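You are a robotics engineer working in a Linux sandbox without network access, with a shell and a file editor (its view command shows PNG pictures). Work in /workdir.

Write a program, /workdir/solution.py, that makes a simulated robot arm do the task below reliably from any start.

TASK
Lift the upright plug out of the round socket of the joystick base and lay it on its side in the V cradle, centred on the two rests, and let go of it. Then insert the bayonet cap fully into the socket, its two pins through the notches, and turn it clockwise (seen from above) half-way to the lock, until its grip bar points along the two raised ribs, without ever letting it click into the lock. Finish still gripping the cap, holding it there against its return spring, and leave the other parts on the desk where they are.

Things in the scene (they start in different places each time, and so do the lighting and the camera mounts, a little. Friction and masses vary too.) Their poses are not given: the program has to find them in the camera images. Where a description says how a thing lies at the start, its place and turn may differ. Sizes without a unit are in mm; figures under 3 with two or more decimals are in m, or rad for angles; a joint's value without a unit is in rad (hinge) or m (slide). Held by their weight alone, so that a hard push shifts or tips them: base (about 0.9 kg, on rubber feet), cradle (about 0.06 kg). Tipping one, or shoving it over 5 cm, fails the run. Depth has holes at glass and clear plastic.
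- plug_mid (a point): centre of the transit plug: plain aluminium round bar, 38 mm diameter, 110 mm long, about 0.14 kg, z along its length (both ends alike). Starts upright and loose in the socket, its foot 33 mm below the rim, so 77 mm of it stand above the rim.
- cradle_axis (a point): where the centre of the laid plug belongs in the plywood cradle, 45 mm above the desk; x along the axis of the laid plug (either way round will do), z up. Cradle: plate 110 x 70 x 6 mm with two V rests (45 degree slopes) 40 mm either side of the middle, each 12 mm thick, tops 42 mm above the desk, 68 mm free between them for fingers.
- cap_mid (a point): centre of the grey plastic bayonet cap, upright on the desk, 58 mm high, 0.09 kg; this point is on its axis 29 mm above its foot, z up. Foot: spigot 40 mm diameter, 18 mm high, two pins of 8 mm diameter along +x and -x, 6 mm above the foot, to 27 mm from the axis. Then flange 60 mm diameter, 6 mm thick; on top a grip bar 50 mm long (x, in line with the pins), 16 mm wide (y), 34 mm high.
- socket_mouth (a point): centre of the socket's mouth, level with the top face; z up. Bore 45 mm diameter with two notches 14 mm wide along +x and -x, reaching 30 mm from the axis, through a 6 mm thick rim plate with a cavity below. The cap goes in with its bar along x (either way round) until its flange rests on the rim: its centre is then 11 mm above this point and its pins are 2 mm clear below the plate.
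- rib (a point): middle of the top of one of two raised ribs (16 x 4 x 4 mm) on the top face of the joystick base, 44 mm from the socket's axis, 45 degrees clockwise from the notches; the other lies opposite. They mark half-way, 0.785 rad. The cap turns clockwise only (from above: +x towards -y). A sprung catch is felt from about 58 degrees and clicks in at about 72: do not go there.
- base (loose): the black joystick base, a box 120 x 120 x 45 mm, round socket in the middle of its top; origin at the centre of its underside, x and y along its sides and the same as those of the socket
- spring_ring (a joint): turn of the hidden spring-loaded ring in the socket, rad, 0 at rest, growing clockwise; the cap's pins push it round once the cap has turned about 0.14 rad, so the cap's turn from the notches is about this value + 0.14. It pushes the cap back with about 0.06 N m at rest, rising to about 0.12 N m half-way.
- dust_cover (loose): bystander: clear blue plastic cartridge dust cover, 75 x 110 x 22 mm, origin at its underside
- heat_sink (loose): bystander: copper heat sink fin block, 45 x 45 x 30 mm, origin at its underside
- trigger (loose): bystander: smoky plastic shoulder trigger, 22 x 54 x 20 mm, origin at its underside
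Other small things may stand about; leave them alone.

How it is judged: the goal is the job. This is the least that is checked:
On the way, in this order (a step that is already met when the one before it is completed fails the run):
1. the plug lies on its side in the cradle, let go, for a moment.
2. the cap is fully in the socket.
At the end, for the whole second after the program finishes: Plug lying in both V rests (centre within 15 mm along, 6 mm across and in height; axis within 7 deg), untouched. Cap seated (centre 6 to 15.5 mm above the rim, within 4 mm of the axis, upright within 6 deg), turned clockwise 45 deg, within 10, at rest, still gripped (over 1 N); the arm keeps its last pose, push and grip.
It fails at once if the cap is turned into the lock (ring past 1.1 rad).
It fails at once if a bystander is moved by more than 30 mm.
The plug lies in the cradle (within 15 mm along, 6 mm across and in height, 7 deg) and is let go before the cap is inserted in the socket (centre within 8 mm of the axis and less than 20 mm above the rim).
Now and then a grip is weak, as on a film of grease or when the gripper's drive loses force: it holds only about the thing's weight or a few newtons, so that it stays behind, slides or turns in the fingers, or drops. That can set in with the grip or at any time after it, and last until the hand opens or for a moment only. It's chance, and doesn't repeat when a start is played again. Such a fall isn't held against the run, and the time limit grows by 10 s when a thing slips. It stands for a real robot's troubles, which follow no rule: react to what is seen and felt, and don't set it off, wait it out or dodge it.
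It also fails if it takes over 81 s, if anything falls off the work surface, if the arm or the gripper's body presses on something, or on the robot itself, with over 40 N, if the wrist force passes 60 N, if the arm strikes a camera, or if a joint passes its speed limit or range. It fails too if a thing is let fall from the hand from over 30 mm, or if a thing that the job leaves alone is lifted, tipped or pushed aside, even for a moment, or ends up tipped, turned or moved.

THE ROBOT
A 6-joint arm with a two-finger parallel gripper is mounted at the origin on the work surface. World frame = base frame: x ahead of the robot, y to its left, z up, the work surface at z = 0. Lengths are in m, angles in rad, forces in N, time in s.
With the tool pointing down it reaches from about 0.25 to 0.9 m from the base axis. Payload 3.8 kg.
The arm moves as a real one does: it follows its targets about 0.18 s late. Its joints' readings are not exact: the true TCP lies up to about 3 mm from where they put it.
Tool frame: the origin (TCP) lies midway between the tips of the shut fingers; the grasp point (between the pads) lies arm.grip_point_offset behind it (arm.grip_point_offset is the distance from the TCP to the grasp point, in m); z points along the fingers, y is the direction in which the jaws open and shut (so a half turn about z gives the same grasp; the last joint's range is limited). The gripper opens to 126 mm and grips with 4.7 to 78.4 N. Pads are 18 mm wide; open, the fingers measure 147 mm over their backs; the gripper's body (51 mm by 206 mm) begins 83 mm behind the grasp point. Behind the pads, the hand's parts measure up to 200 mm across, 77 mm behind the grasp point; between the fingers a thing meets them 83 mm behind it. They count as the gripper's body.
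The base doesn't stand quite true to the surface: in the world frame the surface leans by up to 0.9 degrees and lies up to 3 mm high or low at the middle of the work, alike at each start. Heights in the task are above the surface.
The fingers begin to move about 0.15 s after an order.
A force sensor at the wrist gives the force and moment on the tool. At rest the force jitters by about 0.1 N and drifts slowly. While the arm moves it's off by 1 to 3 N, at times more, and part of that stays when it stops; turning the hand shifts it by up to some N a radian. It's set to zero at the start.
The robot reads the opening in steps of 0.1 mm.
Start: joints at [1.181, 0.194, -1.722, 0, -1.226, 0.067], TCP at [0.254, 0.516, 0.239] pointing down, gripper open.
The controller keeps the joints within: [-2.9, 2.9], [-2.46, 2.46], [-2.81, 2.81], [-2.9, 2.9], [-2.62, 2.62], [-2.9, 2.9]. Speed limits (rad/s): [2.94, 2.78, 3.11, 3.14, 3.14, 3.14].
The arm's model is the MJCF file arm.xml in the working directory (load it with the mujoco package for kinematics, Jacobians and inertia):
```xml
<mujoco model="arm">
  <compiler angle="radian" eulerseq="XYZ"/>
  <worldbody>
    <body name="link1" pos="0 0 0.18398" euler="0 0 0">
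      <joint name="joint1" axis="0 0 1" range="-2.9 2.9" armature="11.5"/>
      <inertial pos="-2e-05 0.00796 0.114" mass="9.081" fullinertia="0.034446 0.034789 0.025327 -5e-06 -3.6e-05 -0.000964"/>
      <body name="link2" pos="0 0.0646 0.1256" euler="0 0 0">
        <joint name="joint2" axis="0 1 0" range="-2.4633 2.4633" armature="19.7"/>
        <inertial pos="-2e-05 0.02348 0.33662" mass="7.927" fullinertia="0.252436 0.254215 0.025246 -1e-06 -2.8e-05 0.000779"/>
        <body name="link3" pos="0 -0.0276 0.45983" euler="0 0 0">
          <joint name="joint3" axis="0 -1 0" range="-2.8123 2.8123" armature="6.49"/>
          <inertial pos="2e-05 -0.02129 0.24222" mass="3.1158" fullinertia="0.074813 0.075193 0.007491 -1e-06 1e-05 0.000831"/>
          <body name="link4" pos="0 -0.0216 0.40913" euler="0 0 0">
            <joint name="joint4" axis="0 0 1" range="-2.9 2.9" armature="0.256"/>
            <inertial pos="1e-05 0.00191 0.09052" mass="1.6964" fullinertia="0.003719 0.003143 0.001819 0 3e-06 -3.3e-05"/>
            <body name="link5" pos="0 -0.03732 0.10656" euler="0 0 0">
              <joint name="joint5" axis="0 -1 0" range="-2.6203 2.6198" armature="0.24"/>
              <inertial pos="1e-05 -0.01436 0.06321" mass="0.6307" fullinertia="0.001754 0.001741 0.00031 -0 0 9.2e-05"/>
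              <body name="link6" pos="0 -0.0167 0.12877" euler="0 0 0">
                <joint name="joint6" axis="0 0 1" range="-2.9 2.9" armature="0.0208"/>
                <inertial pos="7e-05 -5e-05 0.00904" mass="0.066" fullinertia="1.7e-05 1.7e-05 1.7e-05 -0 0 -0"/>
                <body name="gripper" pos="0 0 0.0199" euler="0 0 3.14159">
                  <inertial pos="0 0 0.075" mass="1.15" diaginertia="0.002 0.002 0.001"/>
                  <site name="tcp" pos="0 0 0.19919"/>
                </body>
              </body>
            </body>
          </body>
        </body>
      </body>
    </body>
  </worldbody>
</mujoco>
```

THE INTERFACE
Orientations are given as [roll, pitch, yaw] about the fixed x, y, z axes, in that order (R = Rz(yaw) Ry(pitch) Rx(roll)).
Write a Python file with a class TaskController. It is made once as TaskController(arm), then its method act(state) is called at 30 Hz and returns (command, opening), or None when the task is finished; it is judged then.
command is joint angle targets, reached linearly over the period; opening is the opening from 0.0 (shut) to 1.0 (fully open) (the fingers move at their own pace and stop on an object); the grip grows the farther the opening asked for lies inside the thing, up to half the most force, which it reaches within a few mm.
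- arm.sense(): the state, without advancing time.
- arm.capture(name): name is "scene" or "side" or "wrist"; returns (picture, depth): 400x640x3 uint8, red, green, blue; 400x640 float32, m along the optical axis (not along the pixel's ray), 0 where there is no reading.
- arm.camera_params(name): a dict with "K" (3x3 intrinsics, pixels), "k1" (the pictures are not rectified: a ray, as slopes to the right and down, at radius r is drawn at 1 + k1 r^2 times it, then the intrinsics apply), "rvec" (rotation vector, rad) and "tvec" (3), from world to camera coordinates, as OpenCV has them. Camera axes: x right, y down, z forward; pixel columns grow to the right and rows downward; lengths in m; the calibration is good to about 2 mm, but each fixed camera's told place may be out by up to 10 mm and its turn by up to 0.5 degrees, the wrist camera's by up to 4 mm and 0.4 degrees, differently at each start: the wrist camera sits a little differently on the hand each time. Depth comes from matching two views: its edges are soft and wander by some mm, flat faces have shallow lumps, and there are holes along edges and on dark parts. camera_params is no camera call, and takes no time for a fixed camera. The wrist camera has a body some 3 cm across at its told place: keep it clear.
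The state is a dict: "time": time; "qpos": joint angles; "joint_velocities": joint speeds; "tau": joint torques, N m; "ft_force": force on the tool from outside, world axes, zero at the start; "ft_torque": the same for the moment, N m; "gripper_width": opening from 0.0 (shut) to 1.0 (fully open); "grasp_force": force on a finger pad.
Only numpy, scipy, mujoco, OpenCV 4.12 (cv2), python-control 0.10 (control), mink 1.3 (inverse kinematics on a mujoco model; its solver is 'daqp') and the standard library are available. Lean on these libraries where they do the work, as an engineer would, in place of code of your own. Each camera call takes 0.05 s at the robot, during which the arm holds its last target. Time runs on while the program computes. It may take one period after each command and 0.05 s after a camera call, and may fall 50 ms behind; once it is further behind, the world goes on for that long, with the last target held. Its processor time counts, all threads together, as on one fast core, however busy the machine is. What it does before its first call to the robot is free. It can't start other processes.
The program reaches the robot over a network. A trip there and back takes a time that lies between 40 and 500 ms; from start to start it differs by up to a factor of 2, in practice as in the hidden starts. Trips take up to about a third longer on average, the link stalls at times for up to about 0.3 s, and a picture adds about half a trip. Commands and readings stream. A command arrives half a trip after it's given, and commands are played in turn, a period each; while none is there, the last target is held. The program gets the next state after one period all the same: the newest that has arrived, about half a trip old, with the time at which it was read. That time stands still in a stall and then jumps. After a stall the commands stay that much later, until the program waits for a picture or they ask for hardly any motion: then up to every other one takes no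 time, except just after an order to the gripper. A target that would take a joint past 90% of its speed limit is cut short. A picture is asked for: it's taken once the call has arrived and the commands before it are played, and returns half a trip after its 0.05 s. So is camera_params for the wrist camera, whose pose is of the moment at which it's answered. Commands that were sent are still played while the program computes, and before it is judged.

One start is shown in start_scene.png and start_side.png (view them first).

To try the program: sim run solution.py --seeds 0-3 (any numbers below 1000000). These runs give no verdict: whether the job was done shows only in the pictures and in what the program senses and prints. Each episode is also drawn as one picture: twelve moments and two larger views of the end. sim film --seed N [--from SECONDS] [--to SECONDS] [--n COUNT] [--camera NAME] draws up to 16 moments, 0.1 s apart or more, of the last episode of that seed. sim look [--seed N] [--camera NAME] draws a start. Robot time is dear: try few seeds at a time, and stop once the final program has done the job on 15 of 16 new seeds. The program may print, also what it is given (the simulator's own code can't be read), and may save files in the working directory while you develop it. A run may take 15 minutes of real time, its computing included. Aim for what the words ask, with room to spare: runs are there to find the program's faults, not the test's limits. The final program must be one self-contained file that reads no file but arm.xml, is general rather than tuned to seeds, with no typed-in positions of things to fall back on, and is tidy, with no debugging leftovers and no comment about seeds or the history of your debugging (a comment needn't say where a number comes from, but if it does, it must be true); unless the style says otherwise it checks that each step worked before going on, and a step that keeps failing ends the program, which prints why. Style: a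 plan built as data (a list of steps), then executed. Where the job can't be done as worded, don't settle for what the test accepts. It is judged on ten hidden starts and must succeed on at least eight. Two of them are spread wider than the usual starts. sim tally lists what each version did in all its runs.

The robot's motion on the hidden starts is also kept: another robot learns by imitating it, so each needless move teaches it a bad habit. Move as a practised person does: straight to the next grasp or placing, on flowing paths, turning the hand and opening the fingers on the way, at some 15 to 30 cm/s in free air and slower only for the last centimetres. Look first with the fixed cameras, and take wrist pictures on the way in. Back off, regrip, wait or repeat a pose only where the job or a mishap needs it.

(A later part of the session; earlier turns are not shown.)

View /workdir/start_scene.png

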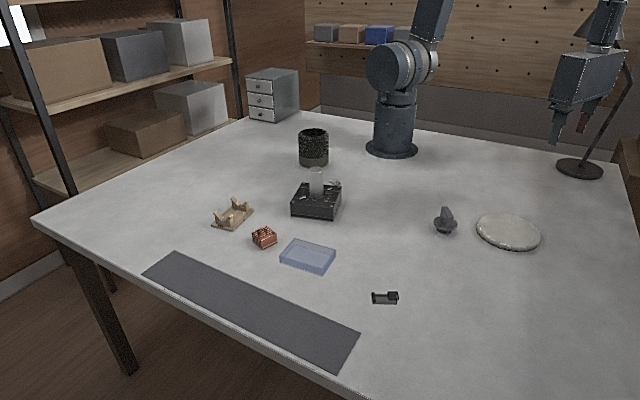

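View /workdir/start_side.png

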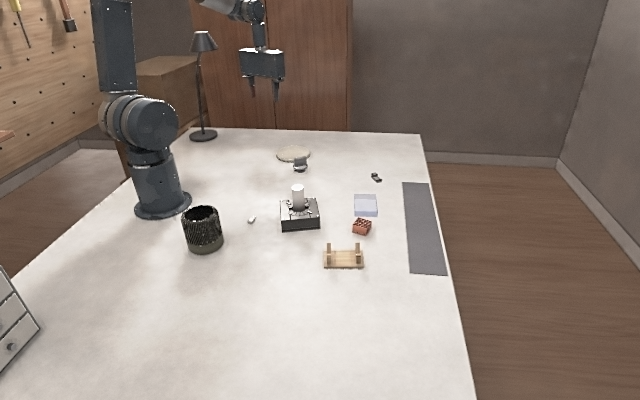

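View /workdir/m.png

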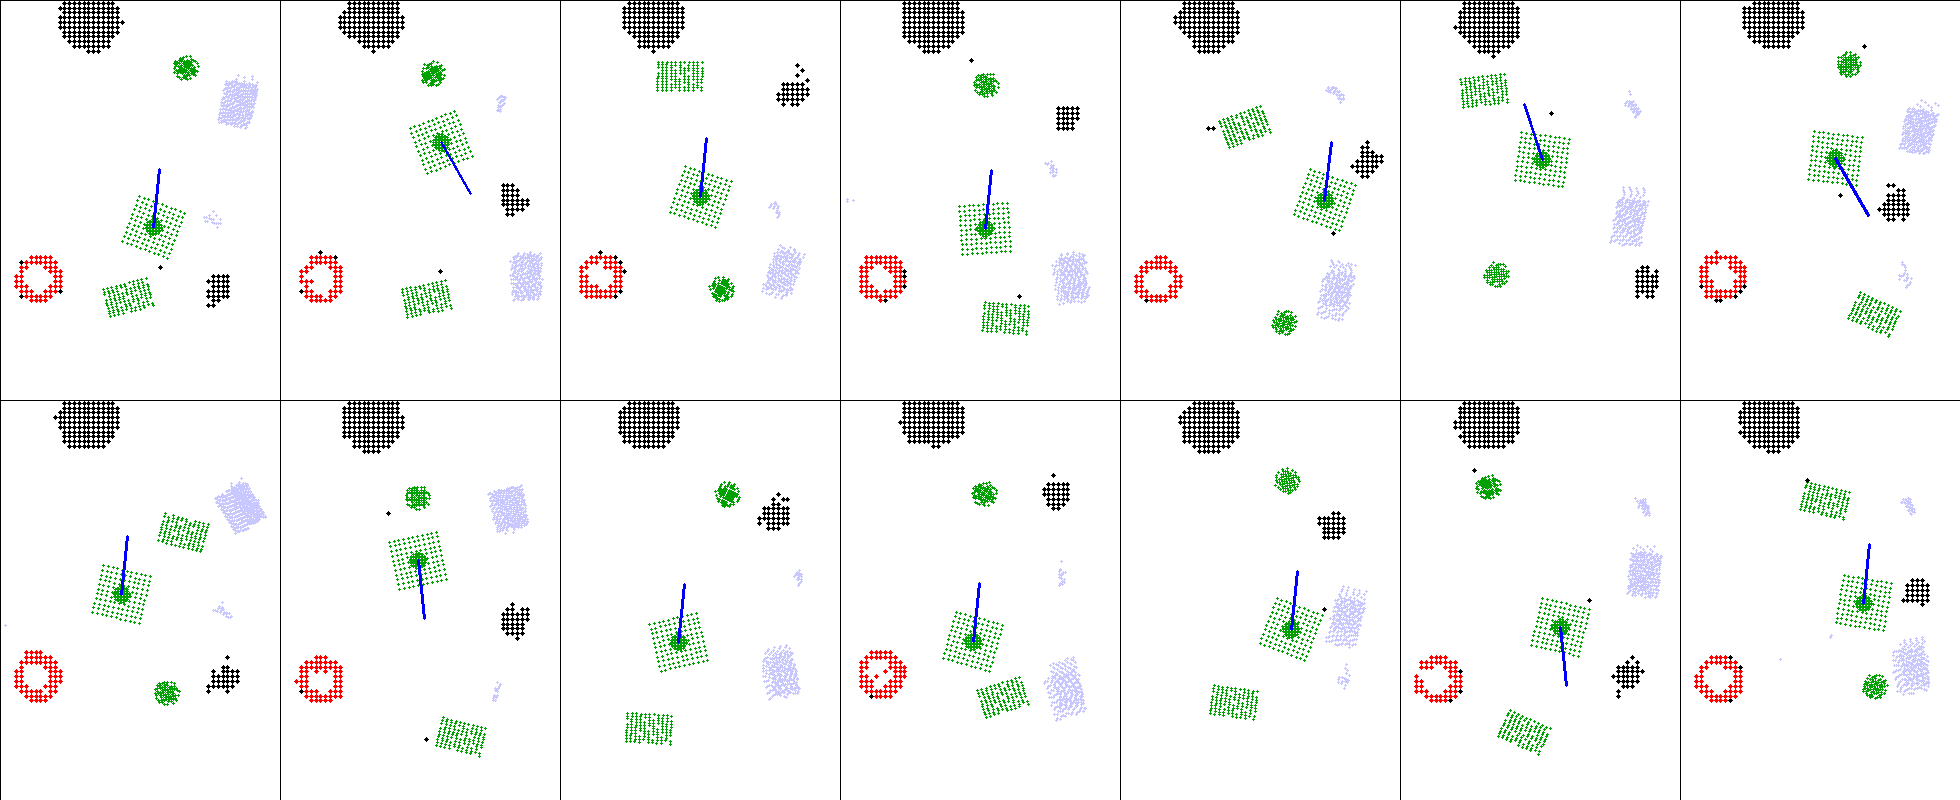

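```bash
cd /workdir; python show.py 6639 17.2 23.8 2; echo; python show.py 6642 17.2 19.5 2;  python show.py 6639
```

View /workdir/m.png

```text
17.24 [466.  -23.3 103.3] [490.2 -77.2  97.5] o 4.0 w 16.1 g 37.6 [-2.6 -0.3 -0.8] [-0.04 -0.04 -0.02]
17.31 [465.9 -23.1 103.4] [486.2 -68.2  98.8] o 4.0 w 16.1 g 37.6 [-2.7 -0.7 -0.1] [ 0.   -0.02 -0.04]
17.38 [465.9 -23.1 103.4] [481.4 -57.4 100.5] o 4.0 w 16.1 g 37.6 [-3.7  0.9 -0.7] [ 0.04 -0.01 -0.03]
17.44 [465.9 -23.1 103.4] [478.  -49.4 101.9] o 4.0 w 16.1 g 37.6 [-3.3 -0.5 -3. ] [ 0.06 -0.01 -0.02]
17.51 [465.9 -23.1 103.4] [474.7 -41.5 103.3] o 4.0 w 16.1 g 37.6 [-2.7 -0.8 -2.1] [ 0.07  0.01 -0.02]
17.89 [466.  -23.  103.3] [467.3 -26.  104. ] o 4.0 w 16.1 g 37.6 [-2.8 -1.2 -1.4] [ 0.04 -0.02 -0.03]
17.97 [466.7 -22.3 103. ] [466.8 -25.1 103.7] o 4.0 w 16.1 g 37.6 [-2.5 -1.3 -1.2] [ 0.02 -0.03 -0.03]
18.02 [468.6 -20.4 102. ] [466.5 -24.6 103.6] o 4.0 w 16.1 g 37.6 [-2.5 -1.6 -0.8] [ 0.02 -0.03 -0.02]
18.09 [472.  -16.9 100.3] [466.3 -24.1 103.5] o 4.0 w 16.1 g 37.6 [-2.2 -1.4 -1. ] [ 0.   -0.02 -0.04]
18.17 [476.6 -12.3  98.1] [466.3 -23.6 103.4] o 4.0 w 16.1 g 37.6 [-2.  -1.4 -0.7] [ 0.   -0.02 -0.02]
18.23 [481.7  -7.   95.4] [466.3 -23.1 103.4] o 4.0 w 16.1 g 37.6 [-2.  -1.5 -0.6] [-0.01 -0.03 -0.03]
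18.30 [486.7  -1.8  92.7] [466.4 -21.7 103.4] o 4.0 w 16.1 g 37.6 [-2.5 -1.2 -0.1] [-0.03 -0.02 -0.03]
18.37 [490.9   2.5  89.8] [466.4 -19.3 102.4] o 4.0 w 16.1 g 37.6 [-3.  -1.8 -0. ] [-0.04  0.03 -0.04]
18.42 [493.8   5.5  86.5] [467.5 -16.6 101. ] o 4.0 w 16.1 g 37.6 [-3.9 -1.6 -1. ] [-0.02  0.07 -0.04]
18.49 [495.2   7.   83.1] [473.2 -11.4  98.4] o 4.0 w 16.1 g 37.6 [-2.2 -0.7 -1.8] [-0.01 -0.01 -0.03]
18.57 [495.7   7.5  80. ] [480.3  -5.5  95.3] o 4.0 w 16.1 g 37.6 [-2.2  0.1 -1.9] [ 0.01 -0.05 -0.03]
18.63 [495.7   7.5  77.5] [485.7  -0.4  92.2] o 4.0 w 16.1 g 37.6 [-2.  -0.8 -1.3] [ 0.04 -0.06 -0.04]
18.69 [495.7   7.5  75.6] [489.2   3.3  89.3] o 4.0 w 16.1 g 37.6 [-1.1 -1.5  0.2] [ 0.04 -0.07 -0.03]
18.77 [495.7   7.5  74.1] [492.    6.6  85.3] o 4.0 w 16.1 g 37.6 [-1.4 -0.2 -1. ] [ 0.04 -0.06 -0.03]
18.83 [495.8   7.6  72.6] [493.3   7.6  82.1] o 4.0 w 16.1 g 37.6 [-1.5 -0.7 -1.2] [ 0.03 -0.07 -0.03]
18.89 [495.8   7.6  71.2] [494.1   7.9  79.8] o 4.0 w 16.1 g 37.6 [-2.2 -0.8 -1.6] [ 0.03 -0.03 -0.03]
18.97 [495.8   7.6  69.7] [495.1   7.9  77.6] o 4.0 w 16.1 g 37.6 [-2.4 -0.4 -1.4] [ 0.02 -0.03 -0.04]
18.97 [495.8   7.6  68.2] [495.1   7.9  77.6] o 4.0 w 16.1 g 37.6 [-2.4 -0.4 -1.4] [ 0.02 -0.03 -0.04]
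18.97 [495.8   7.6  66.8] [495.1   7.9  77.6] o 4.0 w 16.1 g 37.6 [-2.4 -0.4 -1.4] [ 0.02 -0.03 -0.04]
19.17 [497.1   7.5  74.6] [497.1   7.5  74.1] o 4.0 w 16.1 g 37.7 [-4.3 -3.3 12. ] [-0.37  0.39 -0.03]
19.23 [497.1   7.5  74.6] [497.3   7.4  73.4] o 4.0 w 16.1 g 37.6 [-3.5 -2.  -2.2] [-0.16  0.08 -0.03]
19.29 [497.1   7.5  74.6] [497.8   7.4  72.9] o 4.0 w 16.1 g 37.6 [-3.  -2.1 -1.2] [-0.2   0.05 -0.04]
19.37 [497.1   7.5  74.6] [498.1   7.5  72.2] o 4.0 w 16.1 g 37.6 [-2.9 -2.7 -0.6] [-0.35  0.1  -0.04]
19.73 [497.2   7.5  75.3] [496.7   7.3  69.9] o 4.0 w 16.1 g 37.6 [-1.9 -3.5 -1.4] [-0.46 -0.23 -0.05]
19.80 [497.2   7.5  77.6] [496.4   7.3  70.6] o 4.0 w 16.1 g 37.6 [-1.  -3.2 -1.6] [-0.47 -0.36 -0.02]
19.87 [497.3   7.5  82.6] [496.3   7.3  71.5] o 4.0 w 16.1 g 37.6 [-1.3 -2.9 -2. ] [-0.48 -0.36 -0.03]
19.93 [497.2   7.5  90.2] [496.2   7.3  72.4] o 4.0 w 16.1 g 37.6 [-1.  -3.2 -2.2] [-0.46 -0.36 -0.03]
19.99 [496.2   7.8  98.6] [496.    7.2  73.2] o 4.0 w 16.1 g 37.6 [-0.7 -3.3 -2.3] [-0.46 -0.42 -0.03]
20.07 [492.5   9.  105.1] [495.2   7.2  74.9] o 4.0 w 16.1 g 37.6 [-0.2 -3.7 -2.2] [-0.52 -0.56 -0.03]
20.14 [486.3  10.9 108.1] [493.6   7.   77.8] o 4.0 w 16.1 g 37.6 [-2.4 -0.8 -1.8] [ 0.02  0.02 -0.03]
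20.20 [479.5  12.9 108.2] [493.6   6.9  82.5] o 4.0 w 16.1 g 37.6 [-2.4 -0.2 -2. ] [ 0.03 -0.02 -0.04]
20.27 [474.6  14.4 107.1] [494.5   7.2  90.9] o 4.0 w 16.1 g 37.6 [-1.8 -1.1 -1.6] [ 0.01 -0.05 -0.03]
20.34 [472.4  15.  106.4] [494.2   8.   98.7] o 4.0 w 16.1 g 37.6 [-1.6 -2.5 -1.3] [ 0.01 -0.04 -0.02]
20.41 [472.1  15.1 106.3] [493.7   9.5 105.9] o 4.0 w 16.1 g 37.6 [-1.5 -1.5 -0.4] [ 0.02 -0.11 -0.04]
20.47 [472.1  15.1 106.3] [491.5  11.1 109.9] o 4.0 w 16.1 g 37.6 [-1.5 -0.6  0.6] [ 0.03 -0.12 -0.03]
20.54 [472.1  15.1 106.3] [484.7  12.6 110.6] o 4.0 w 16.1 g 37.6 [-2.4 -0.9 -1.6] [ 0.05 -0.   -0.03]
20.61 [472.1  15.1 106.3] [478.4  13.4 109. ] o 4.0 w 16.1 g 37.6 [-2.8  0.1 -1. ] [ 0.03  0.05 -0.03]
20.89 [472.2  15.1 106.2] [472.7  14.8 106.5] o 4.0 w 16.1 g 37.6 [-2.6 -1.4 -1.1] [ 0.02 -0.03 -0.02]
20.96 [473.1  14.7 105.7] [472.7  14.9 106.4] o 4.0 w 16.1 g 37.6 [-2.3 -1.6 -1. ] [ 0.02 -0.03 -0.03]
21.02 [475.4  13.9 104.1] [472.7  15.  106.4] o 4.0 w 16.1 g 37.6 [-2.3 -1.  -0.9] [ 0.02 -0.03 -0.03]
21.10 [479.4  12.4 101.4] [472.5  15.  106.3] o 4.0 w 16.1 g 37.6 [-2.2 -0.8 -1.1] [ 0.02 -0.03 -0.04]
21.16 [484.8  10.3  97.7] [472.2  15.  106.1] o 4.0 w 16.1 g 37.6 [-2.7 -1.1 -1.4] [ 0.01 -0.03 -0.03]
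21.23 [490.2   8.3  93.6] [472.2  15.  106.1] o 4.0 w 16.1 g 37.6 [-2.7 -0.9 -1.1] [ 0.01 -0.03 -0.02]
21.30 [494.4   6.6  89.3] [472.2  15.  106. ] o 4.0 w 16.1 g 37.6 [-2.6 -0.7 -0.4] [ 0.02 -0.04 -0.03]
21.37 [496.8   5.7  85.3] [472.5  15.  104.2] o 4.0 w 16.1 g 37.6 [-4.  -0.7 -0.5] [ 0.03  0.1  -0.02]
21.42 [497.7   5.3  81.8] [475.4  14.6 102. ] o 4.0 w 16.1 g 37.6 [-3.  -0.4 -1. ] [ 0.05  0.05 -0.02]
21.50 [497.9   5.3  79. ] [482.7  12.7  97.4] o 4.0 w 16.1 g 37.6 [-1.6 -0.8 -1.3] [ 0.02 -0.03 -0.03]
21.57 [497.9   5.3  76.9] [488.5  10.7  93.2] o 4.0 w 16.1 g 37.6 [-2.6 -2.  -1.4] [ 0.02 -0.09 -0.03]
21.62 [497.9   5.3  75.2] [492.2   9.   89.2] o 4.0 w 16.1 g 37.6 [-2.8 -0.7 -1.1] [ 0.   -0.07 -0.03]
21.69 [497.9   5.3  73.8] [494.5   7.6  85. ] o 4.0 w 16.1 g 37.6 [-2.8 -1.6 -0.2] [ 0.   -0.06 -0.03]
21.77 [498.    5.3  72.3] [495.6   6.7  81. ] o 4.0 w 16.1 g 37.6 [-2.8 -1.8 -1.2] [ 0.   -0.   -0.03]
21.83 [498.    5.3  70.8] [496.6   6.3  78.7] o 4.0 w 16.1 g 37.6 [-1.8 -2.3 -1.7] [ 0.01 -0.02 -0.03]
21.89 [498.    5.3  69.3] [497.4   6.3  77.3] o 4.0 w 16.1 g 37.6 [-1.8 -2.3 -0.6] [ 0.01 -0.02 -0.03]
21.97 [498.    5.3  67.9] [498.4   6.3  75.9] o 4.0 w 16.1 g 37.6 [-2.8 -2.2 -0.7] [ 0.01 -0.03 -0.02]
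22.02 [498.    5.3  66.4] [499.    6.4  74.9] o 4.0 w 16.1 g 37.6 [-2.3 -2.3 -0.5] [ 0.02 -0.02 -0.01]
22.08 [497.9   5.3  65. ] [499.6   6.5  73.8] o 4.0 w 16.1 g 37.6 [-1.9 -1.6 -1. ] [ 0.02 -0.01 -0.02]
22.17 [497.9   5.3  63.5] [500.2   6.   72.3] o 4.0 w 16.1 g 37.6 [-4.  -2.1  0.1] [-0.15  0.3  -0.04]
22.23 [497.9   5.3  62.1] [500.3   5.8  70.9] o 4.0 w 16.1 g 37.6 [-4.1 -2.1 -0.1] [-0.15  0.4  -0.03]
22.29 [497.9   5.3  60.8] [500.2   5.8  69.4] o 4.0 w 16.1 g 37.6 [-3.1 -1.3 -0.5] [-0.04  0.13 -0.02]
22.37 [497.9   5.3  59.7] [499.8   5.7  67.2] o 4.0 w 16.1 g 37.6 [-1.9 -1.6 -0.9] [ 0.02 -0.02 -0.03]
22.43 [497.9   5.3  58.9] [499.2   5.6  65.6] o 4.0 w 16.1 g 37.6 [-2.8 -2.  -1.1] [ 0.02 -0.01 -0.03]
22.49 [497.9   5.3  58.3] [498.7   5.5  64. ] o 4.0 w 16.1 g 37.6 [-2.9 -1.5 -1. ] [ 0.03 -0.02 -0.03]
22.57 [497.9   5.3  57.8] [498.4   5.4  62.2] o 4.0 w 16.1 g 37.6 [-2.4 -1.8 -1.3] [ 0.03 -0.01 -0.03]
22.62 [497.9   5.3  57.4] [498.2   5.4  61.1] o 4.0 w 16.1 g 37.6 [-2.5 -2.  -0.9] [ 0.02 -0.01 -0.03]
22.70 [497.9   5.3  56.9] [498.1   5.4  59.9] o 4.0 w 16.1 g 37.6 [-2.6 -1.5 -0.5] [-0.   -0.02 -0.03]
22.77 [497.9   5.3  56.4] [498.    5.3  59.1] o 4.0 w 16.1 g 37.6 [-3.  -2.4 -0.2] [-0.14 -0.01 -0.03]
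22.82 [497.9   5.3  56. ] [498.    5.2  58.5] o 4.0 w 16.1 g 37.6 [-2.3 -2.2 -0.1] [-0.22 -0.01 -0.02]
22.89 [497.9   5.3  55.5] [498.1   5.2  58.1] o 4.0 w 16.1 g 37.6 [-2.9 -3.2  0.4] [-0.34  0.   -0.03]
22.96 [497.9   5.3  55. ] [498.1   5.2  57.6] o 4.0 w 16.1 g 37.6 [-3.1 -3.1 -0.1] [-0.48 -0.01 -0.03]
23.02 [497.9   5.3  54.6] [498.1   5.1  57.1] o 4.0 w 16.1 g 37.6 [-2.8 -4.4  3.2] [-0.71 -0.02 -0.04]
23.09 [498.2   5.   57.5] [498.2   5.   56.9] o 4.0 w 16.1 g 37.6 [-4.2 -5.2 11.4] [-0.79  0.31 -0.05]
23.17 [498.2   5.   57.5] [498.2   5.   56.8] o 4.0 w 16.1 g 37.6 [-6.3 -4.4 21.3] [-0.58  0.7  -0.05]
23.23 [498.2   5.   57.5] [498.2   4.9  56.8] o 4.0 w 16.1 g 37.6 [-7.2 -3.4 26.8] [-0.45  0.92 -0.06]
23.30 [498.2   5.1  57.5] [498.2   5.   56.8] o 4.0 w 16.1 g 37.6 [-7.3 -2.8 26.6] [-0.3   0.91 -0.07]
23.36 [498.2   5.1  57.5] [498.2   4.9  56.8] o 4.0 w 16.1 g 37.7 [-7.3 -2.  26.4] [-0.19  0.92 -0.03]
23.43 [498.2   5.1  57.5] [498.2   4.9  56.8] o 4.0 w 16.1 g 38.0 [-7.3 -1.6 26. ] [-0.03  0.92  0.11]
23.49 [498.2   5.1  57.5] [498.3   4.9  56.8] o 4.0 w 16.2 g 38.0 [-5.7 -1.9 24.3] [-0.02  0.55  0.15]
23.57 [498.2   5.1  57.5] [498.3   4.8  56.8] o 4.0 w 16.1 g 38.0 [-2.9 -1.7 21.8] [-0.01  0.09  0.15]
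23.63 [498.2   5.1  57.5] [498.4   4.8  56.8] o 4.0 w 16.2 g 38.0 [-2.5 -0.8 20.6] [ 0.13 -0.1   0.15]
23.70 [498.2   5.2  57.5] [498.4   4.9  56.8] o 4.0 w 16.2 g 38.1 [-1.7  0.8 20.5] [ 0.44 -0.21  0.16]
23.75 [498.2   5.2  57.5] [498.4   4.9  56.8] o 4.0 w 16.2 g 38.1 [-0.9  2.6 20. ] [ 0.69 -0.29  0.16]

17.27 [633.  -30.6 102.6] [622.6 -76.7  97.2] o 4.0 w 15.9 g 38.2 [ 0.5  4.9 -0.2] [ 0.22 -0.04 -0.07]
17.33 [633.  -30.6 102.6] [626.6 -62.2 100.2] o 4.0 w 15.9 g 38.2 [ 1.7  7.6 -0.1] [ 0.26 -0.07 -0.07]
17.39 [633.  -30.6 102.6] [629.4 -52.1 102.4] o 4.0 w 15.9 g 38.2 [1.7 5.9 0.2] [ 0.27 -0.08 -0.05]
17.47 [633.  -30.6 102.6] [631.6 -43.4 104.3] o 4.0 w 15.9 g 38.2 [ 1.8  5.4 -1.2] [ 0.25 -0.06 -0.05]
17.77 [633.2 -30.5 102.6] [633.4 -34.2 105.1] o 4.0 w 15.9 g 38.2 [ 1.9  5.6 -0.8] [ 0.18 -0.05 -0.07]
17.84 [633.9 -29.8 102.2] [633.3 -33.5 104.2] o 4.0 w 15.9 g 38.2 [ 0.7  4.9 -0.5] [ 0.14 -0.03 -0.06]
17.91 [636.  -28.  101.3] [633.  -32.5 103.4] o 4.0 w 15.9 g 38.2 [ 0.8  6.4 -0.9] [ 0.18 -0.04 -0.06]
17.98 [639.6 -24.9  99.6] [633.  -31.9 103. ] o 4.0 w 15.9 g 38.2 [ 1.   5.7 -1. ] [ 0.17 -0.03 -0.06]
18.04 [644.6 -20.5  97.3] [633.2 -31.3 102.7] o 4.0 w 15.9 g 38.2 [ 0.8  5.1 -0.4] [ 0.16 -0.03 -0.07]
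18.11 [650.1 -15.6  94.7] [633.7 -30.5 102.4] o 4.0 w 15.9 g 38.2 [ 1.5  5.4 -0.5] [ 0.14 -0.03 -0.06]
18.18 [655.7 -10.6  92. ] [635.1 -28.9 101.8] o 4.0 w 15.9 g 38.2 [ 1.1  4.4 -0.5] [ 0.12 -0.01 -0.06]
18.23 [661.1  -5.9  89.3] [637.1 -26.7 100.8] o 4.0 w 15.9 g 38.2 [ 1.4  4.8 -1.1] [ 0.13 -0.02 -0.06]
18.31 [665.6  -1.9  86.3] [640.7 -22.5  98.7] o 4.0 w 15.9 g 38.2 [ 0.3  4.3 -2.2] [ 0.13 -0.03 -0.05]
18.38 [668.6   0.9  83.1] [645.5 -17.8  96.2] o 4.0 w 15.9 g 38.2 [ 0.7  5.2 -1.7] [ 0.14 -0.02 -0.06]
18.44 [670.1   2.2  79.7] [651.4 -12.7  93.5] o 4.0 w 15.9 g 38.2 [ 0.7  5.4 -0.1] [ 0.17 -0.04 -0.06]
18.51 [670.5   2.6  76.6] [656.8  -7.5  90.5] o 4.0 w 15.9 g 38.2 [ 1.7  5.2 -0.7] [ 0.17 -0.05 -0.06]
18.57 [670.6   2.7  74.2] [661.7  -2.9  87.5] o 4.0 w 15.9 g 38.2 [-0.2  5.5 -1.5] [ 0.2  -0.06 -0.06]
18.64 [670.6   2.7  72.3] [665.3   0.6  84.3] o 4.0 w 15.9 g 38.2 [ 1.3  6.2 -1. ] [ 0.2  -0.06 -0.07]
18.71 [670.6   2.7  70.8] [667.7   2.2  81.1] o 4.0 w 15.9 g 38.2 [ 1.4  5.9 -1. ] [ 0.19 -0.06 -0.06]
18.77 [670.6   2.7  69.3] [668.8   2.9  78.1] o 4.0 w 15.9 g 38.2 [ 1.1  5.7 -1.1] [ 0.19 -0.04 -0.06]
18.83 [670.6   2.7  67.8] [669.3   3.1  75.8] o 4.0 w 15.9 g 38.2 [ 1.1  5.8 -1.2] [ 0.19 -0.01 -0.07]
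18.91 [670.6   2.7  66.4] [670.1   2.9  73.8] o 4.0 w 15.9 g 38.2 [ 0.9  5.3 -0.5] [ 0.16 -0.01 -0.06]
18.98 [670.6   2.7  64.9] [670.8   2.8  72.5] o 4.0 w 15.9 g 38.2 [ 0.8  5.3 -0.7] [ 0.17 -0.02 -0.06]
19.04 [670.6   2.7  63.4] [671.4   2.8  71.2] o 4.0 w 15.9 g 38.2 [ 0.7  5.4 -0.6] [ 0.17 -0.01 -0.06]
19.11 [671.8   2.6  70.8] [671.8   2.6  70.3] o 4.0 w 15.9 g 38.3 [-1.9  4.5 10.4] [ 0.11  0.51 -0.03]
19.18 [671.8   2.6  70.8] [671.8   2.4  69. ] o 4.0 w 15.9 g 38.2 [-2.2  3.  -1.3] [-0.5   0.77 -0.06]
19.24 [671.8   2.6  70.8] [672.2   2.4  67.6] o 4.0 w 15.9 g 38.2 [-3.   2.9  0.2] [-0.51  0.82 -0.07]
19.30 [671.8   2.6  70.9] [672.3   2.4  66.8] o 4.0 w 15.9 g 38.2 [-1.1  3.4 -1.3] [-0.31  0.5  -0.08]
```

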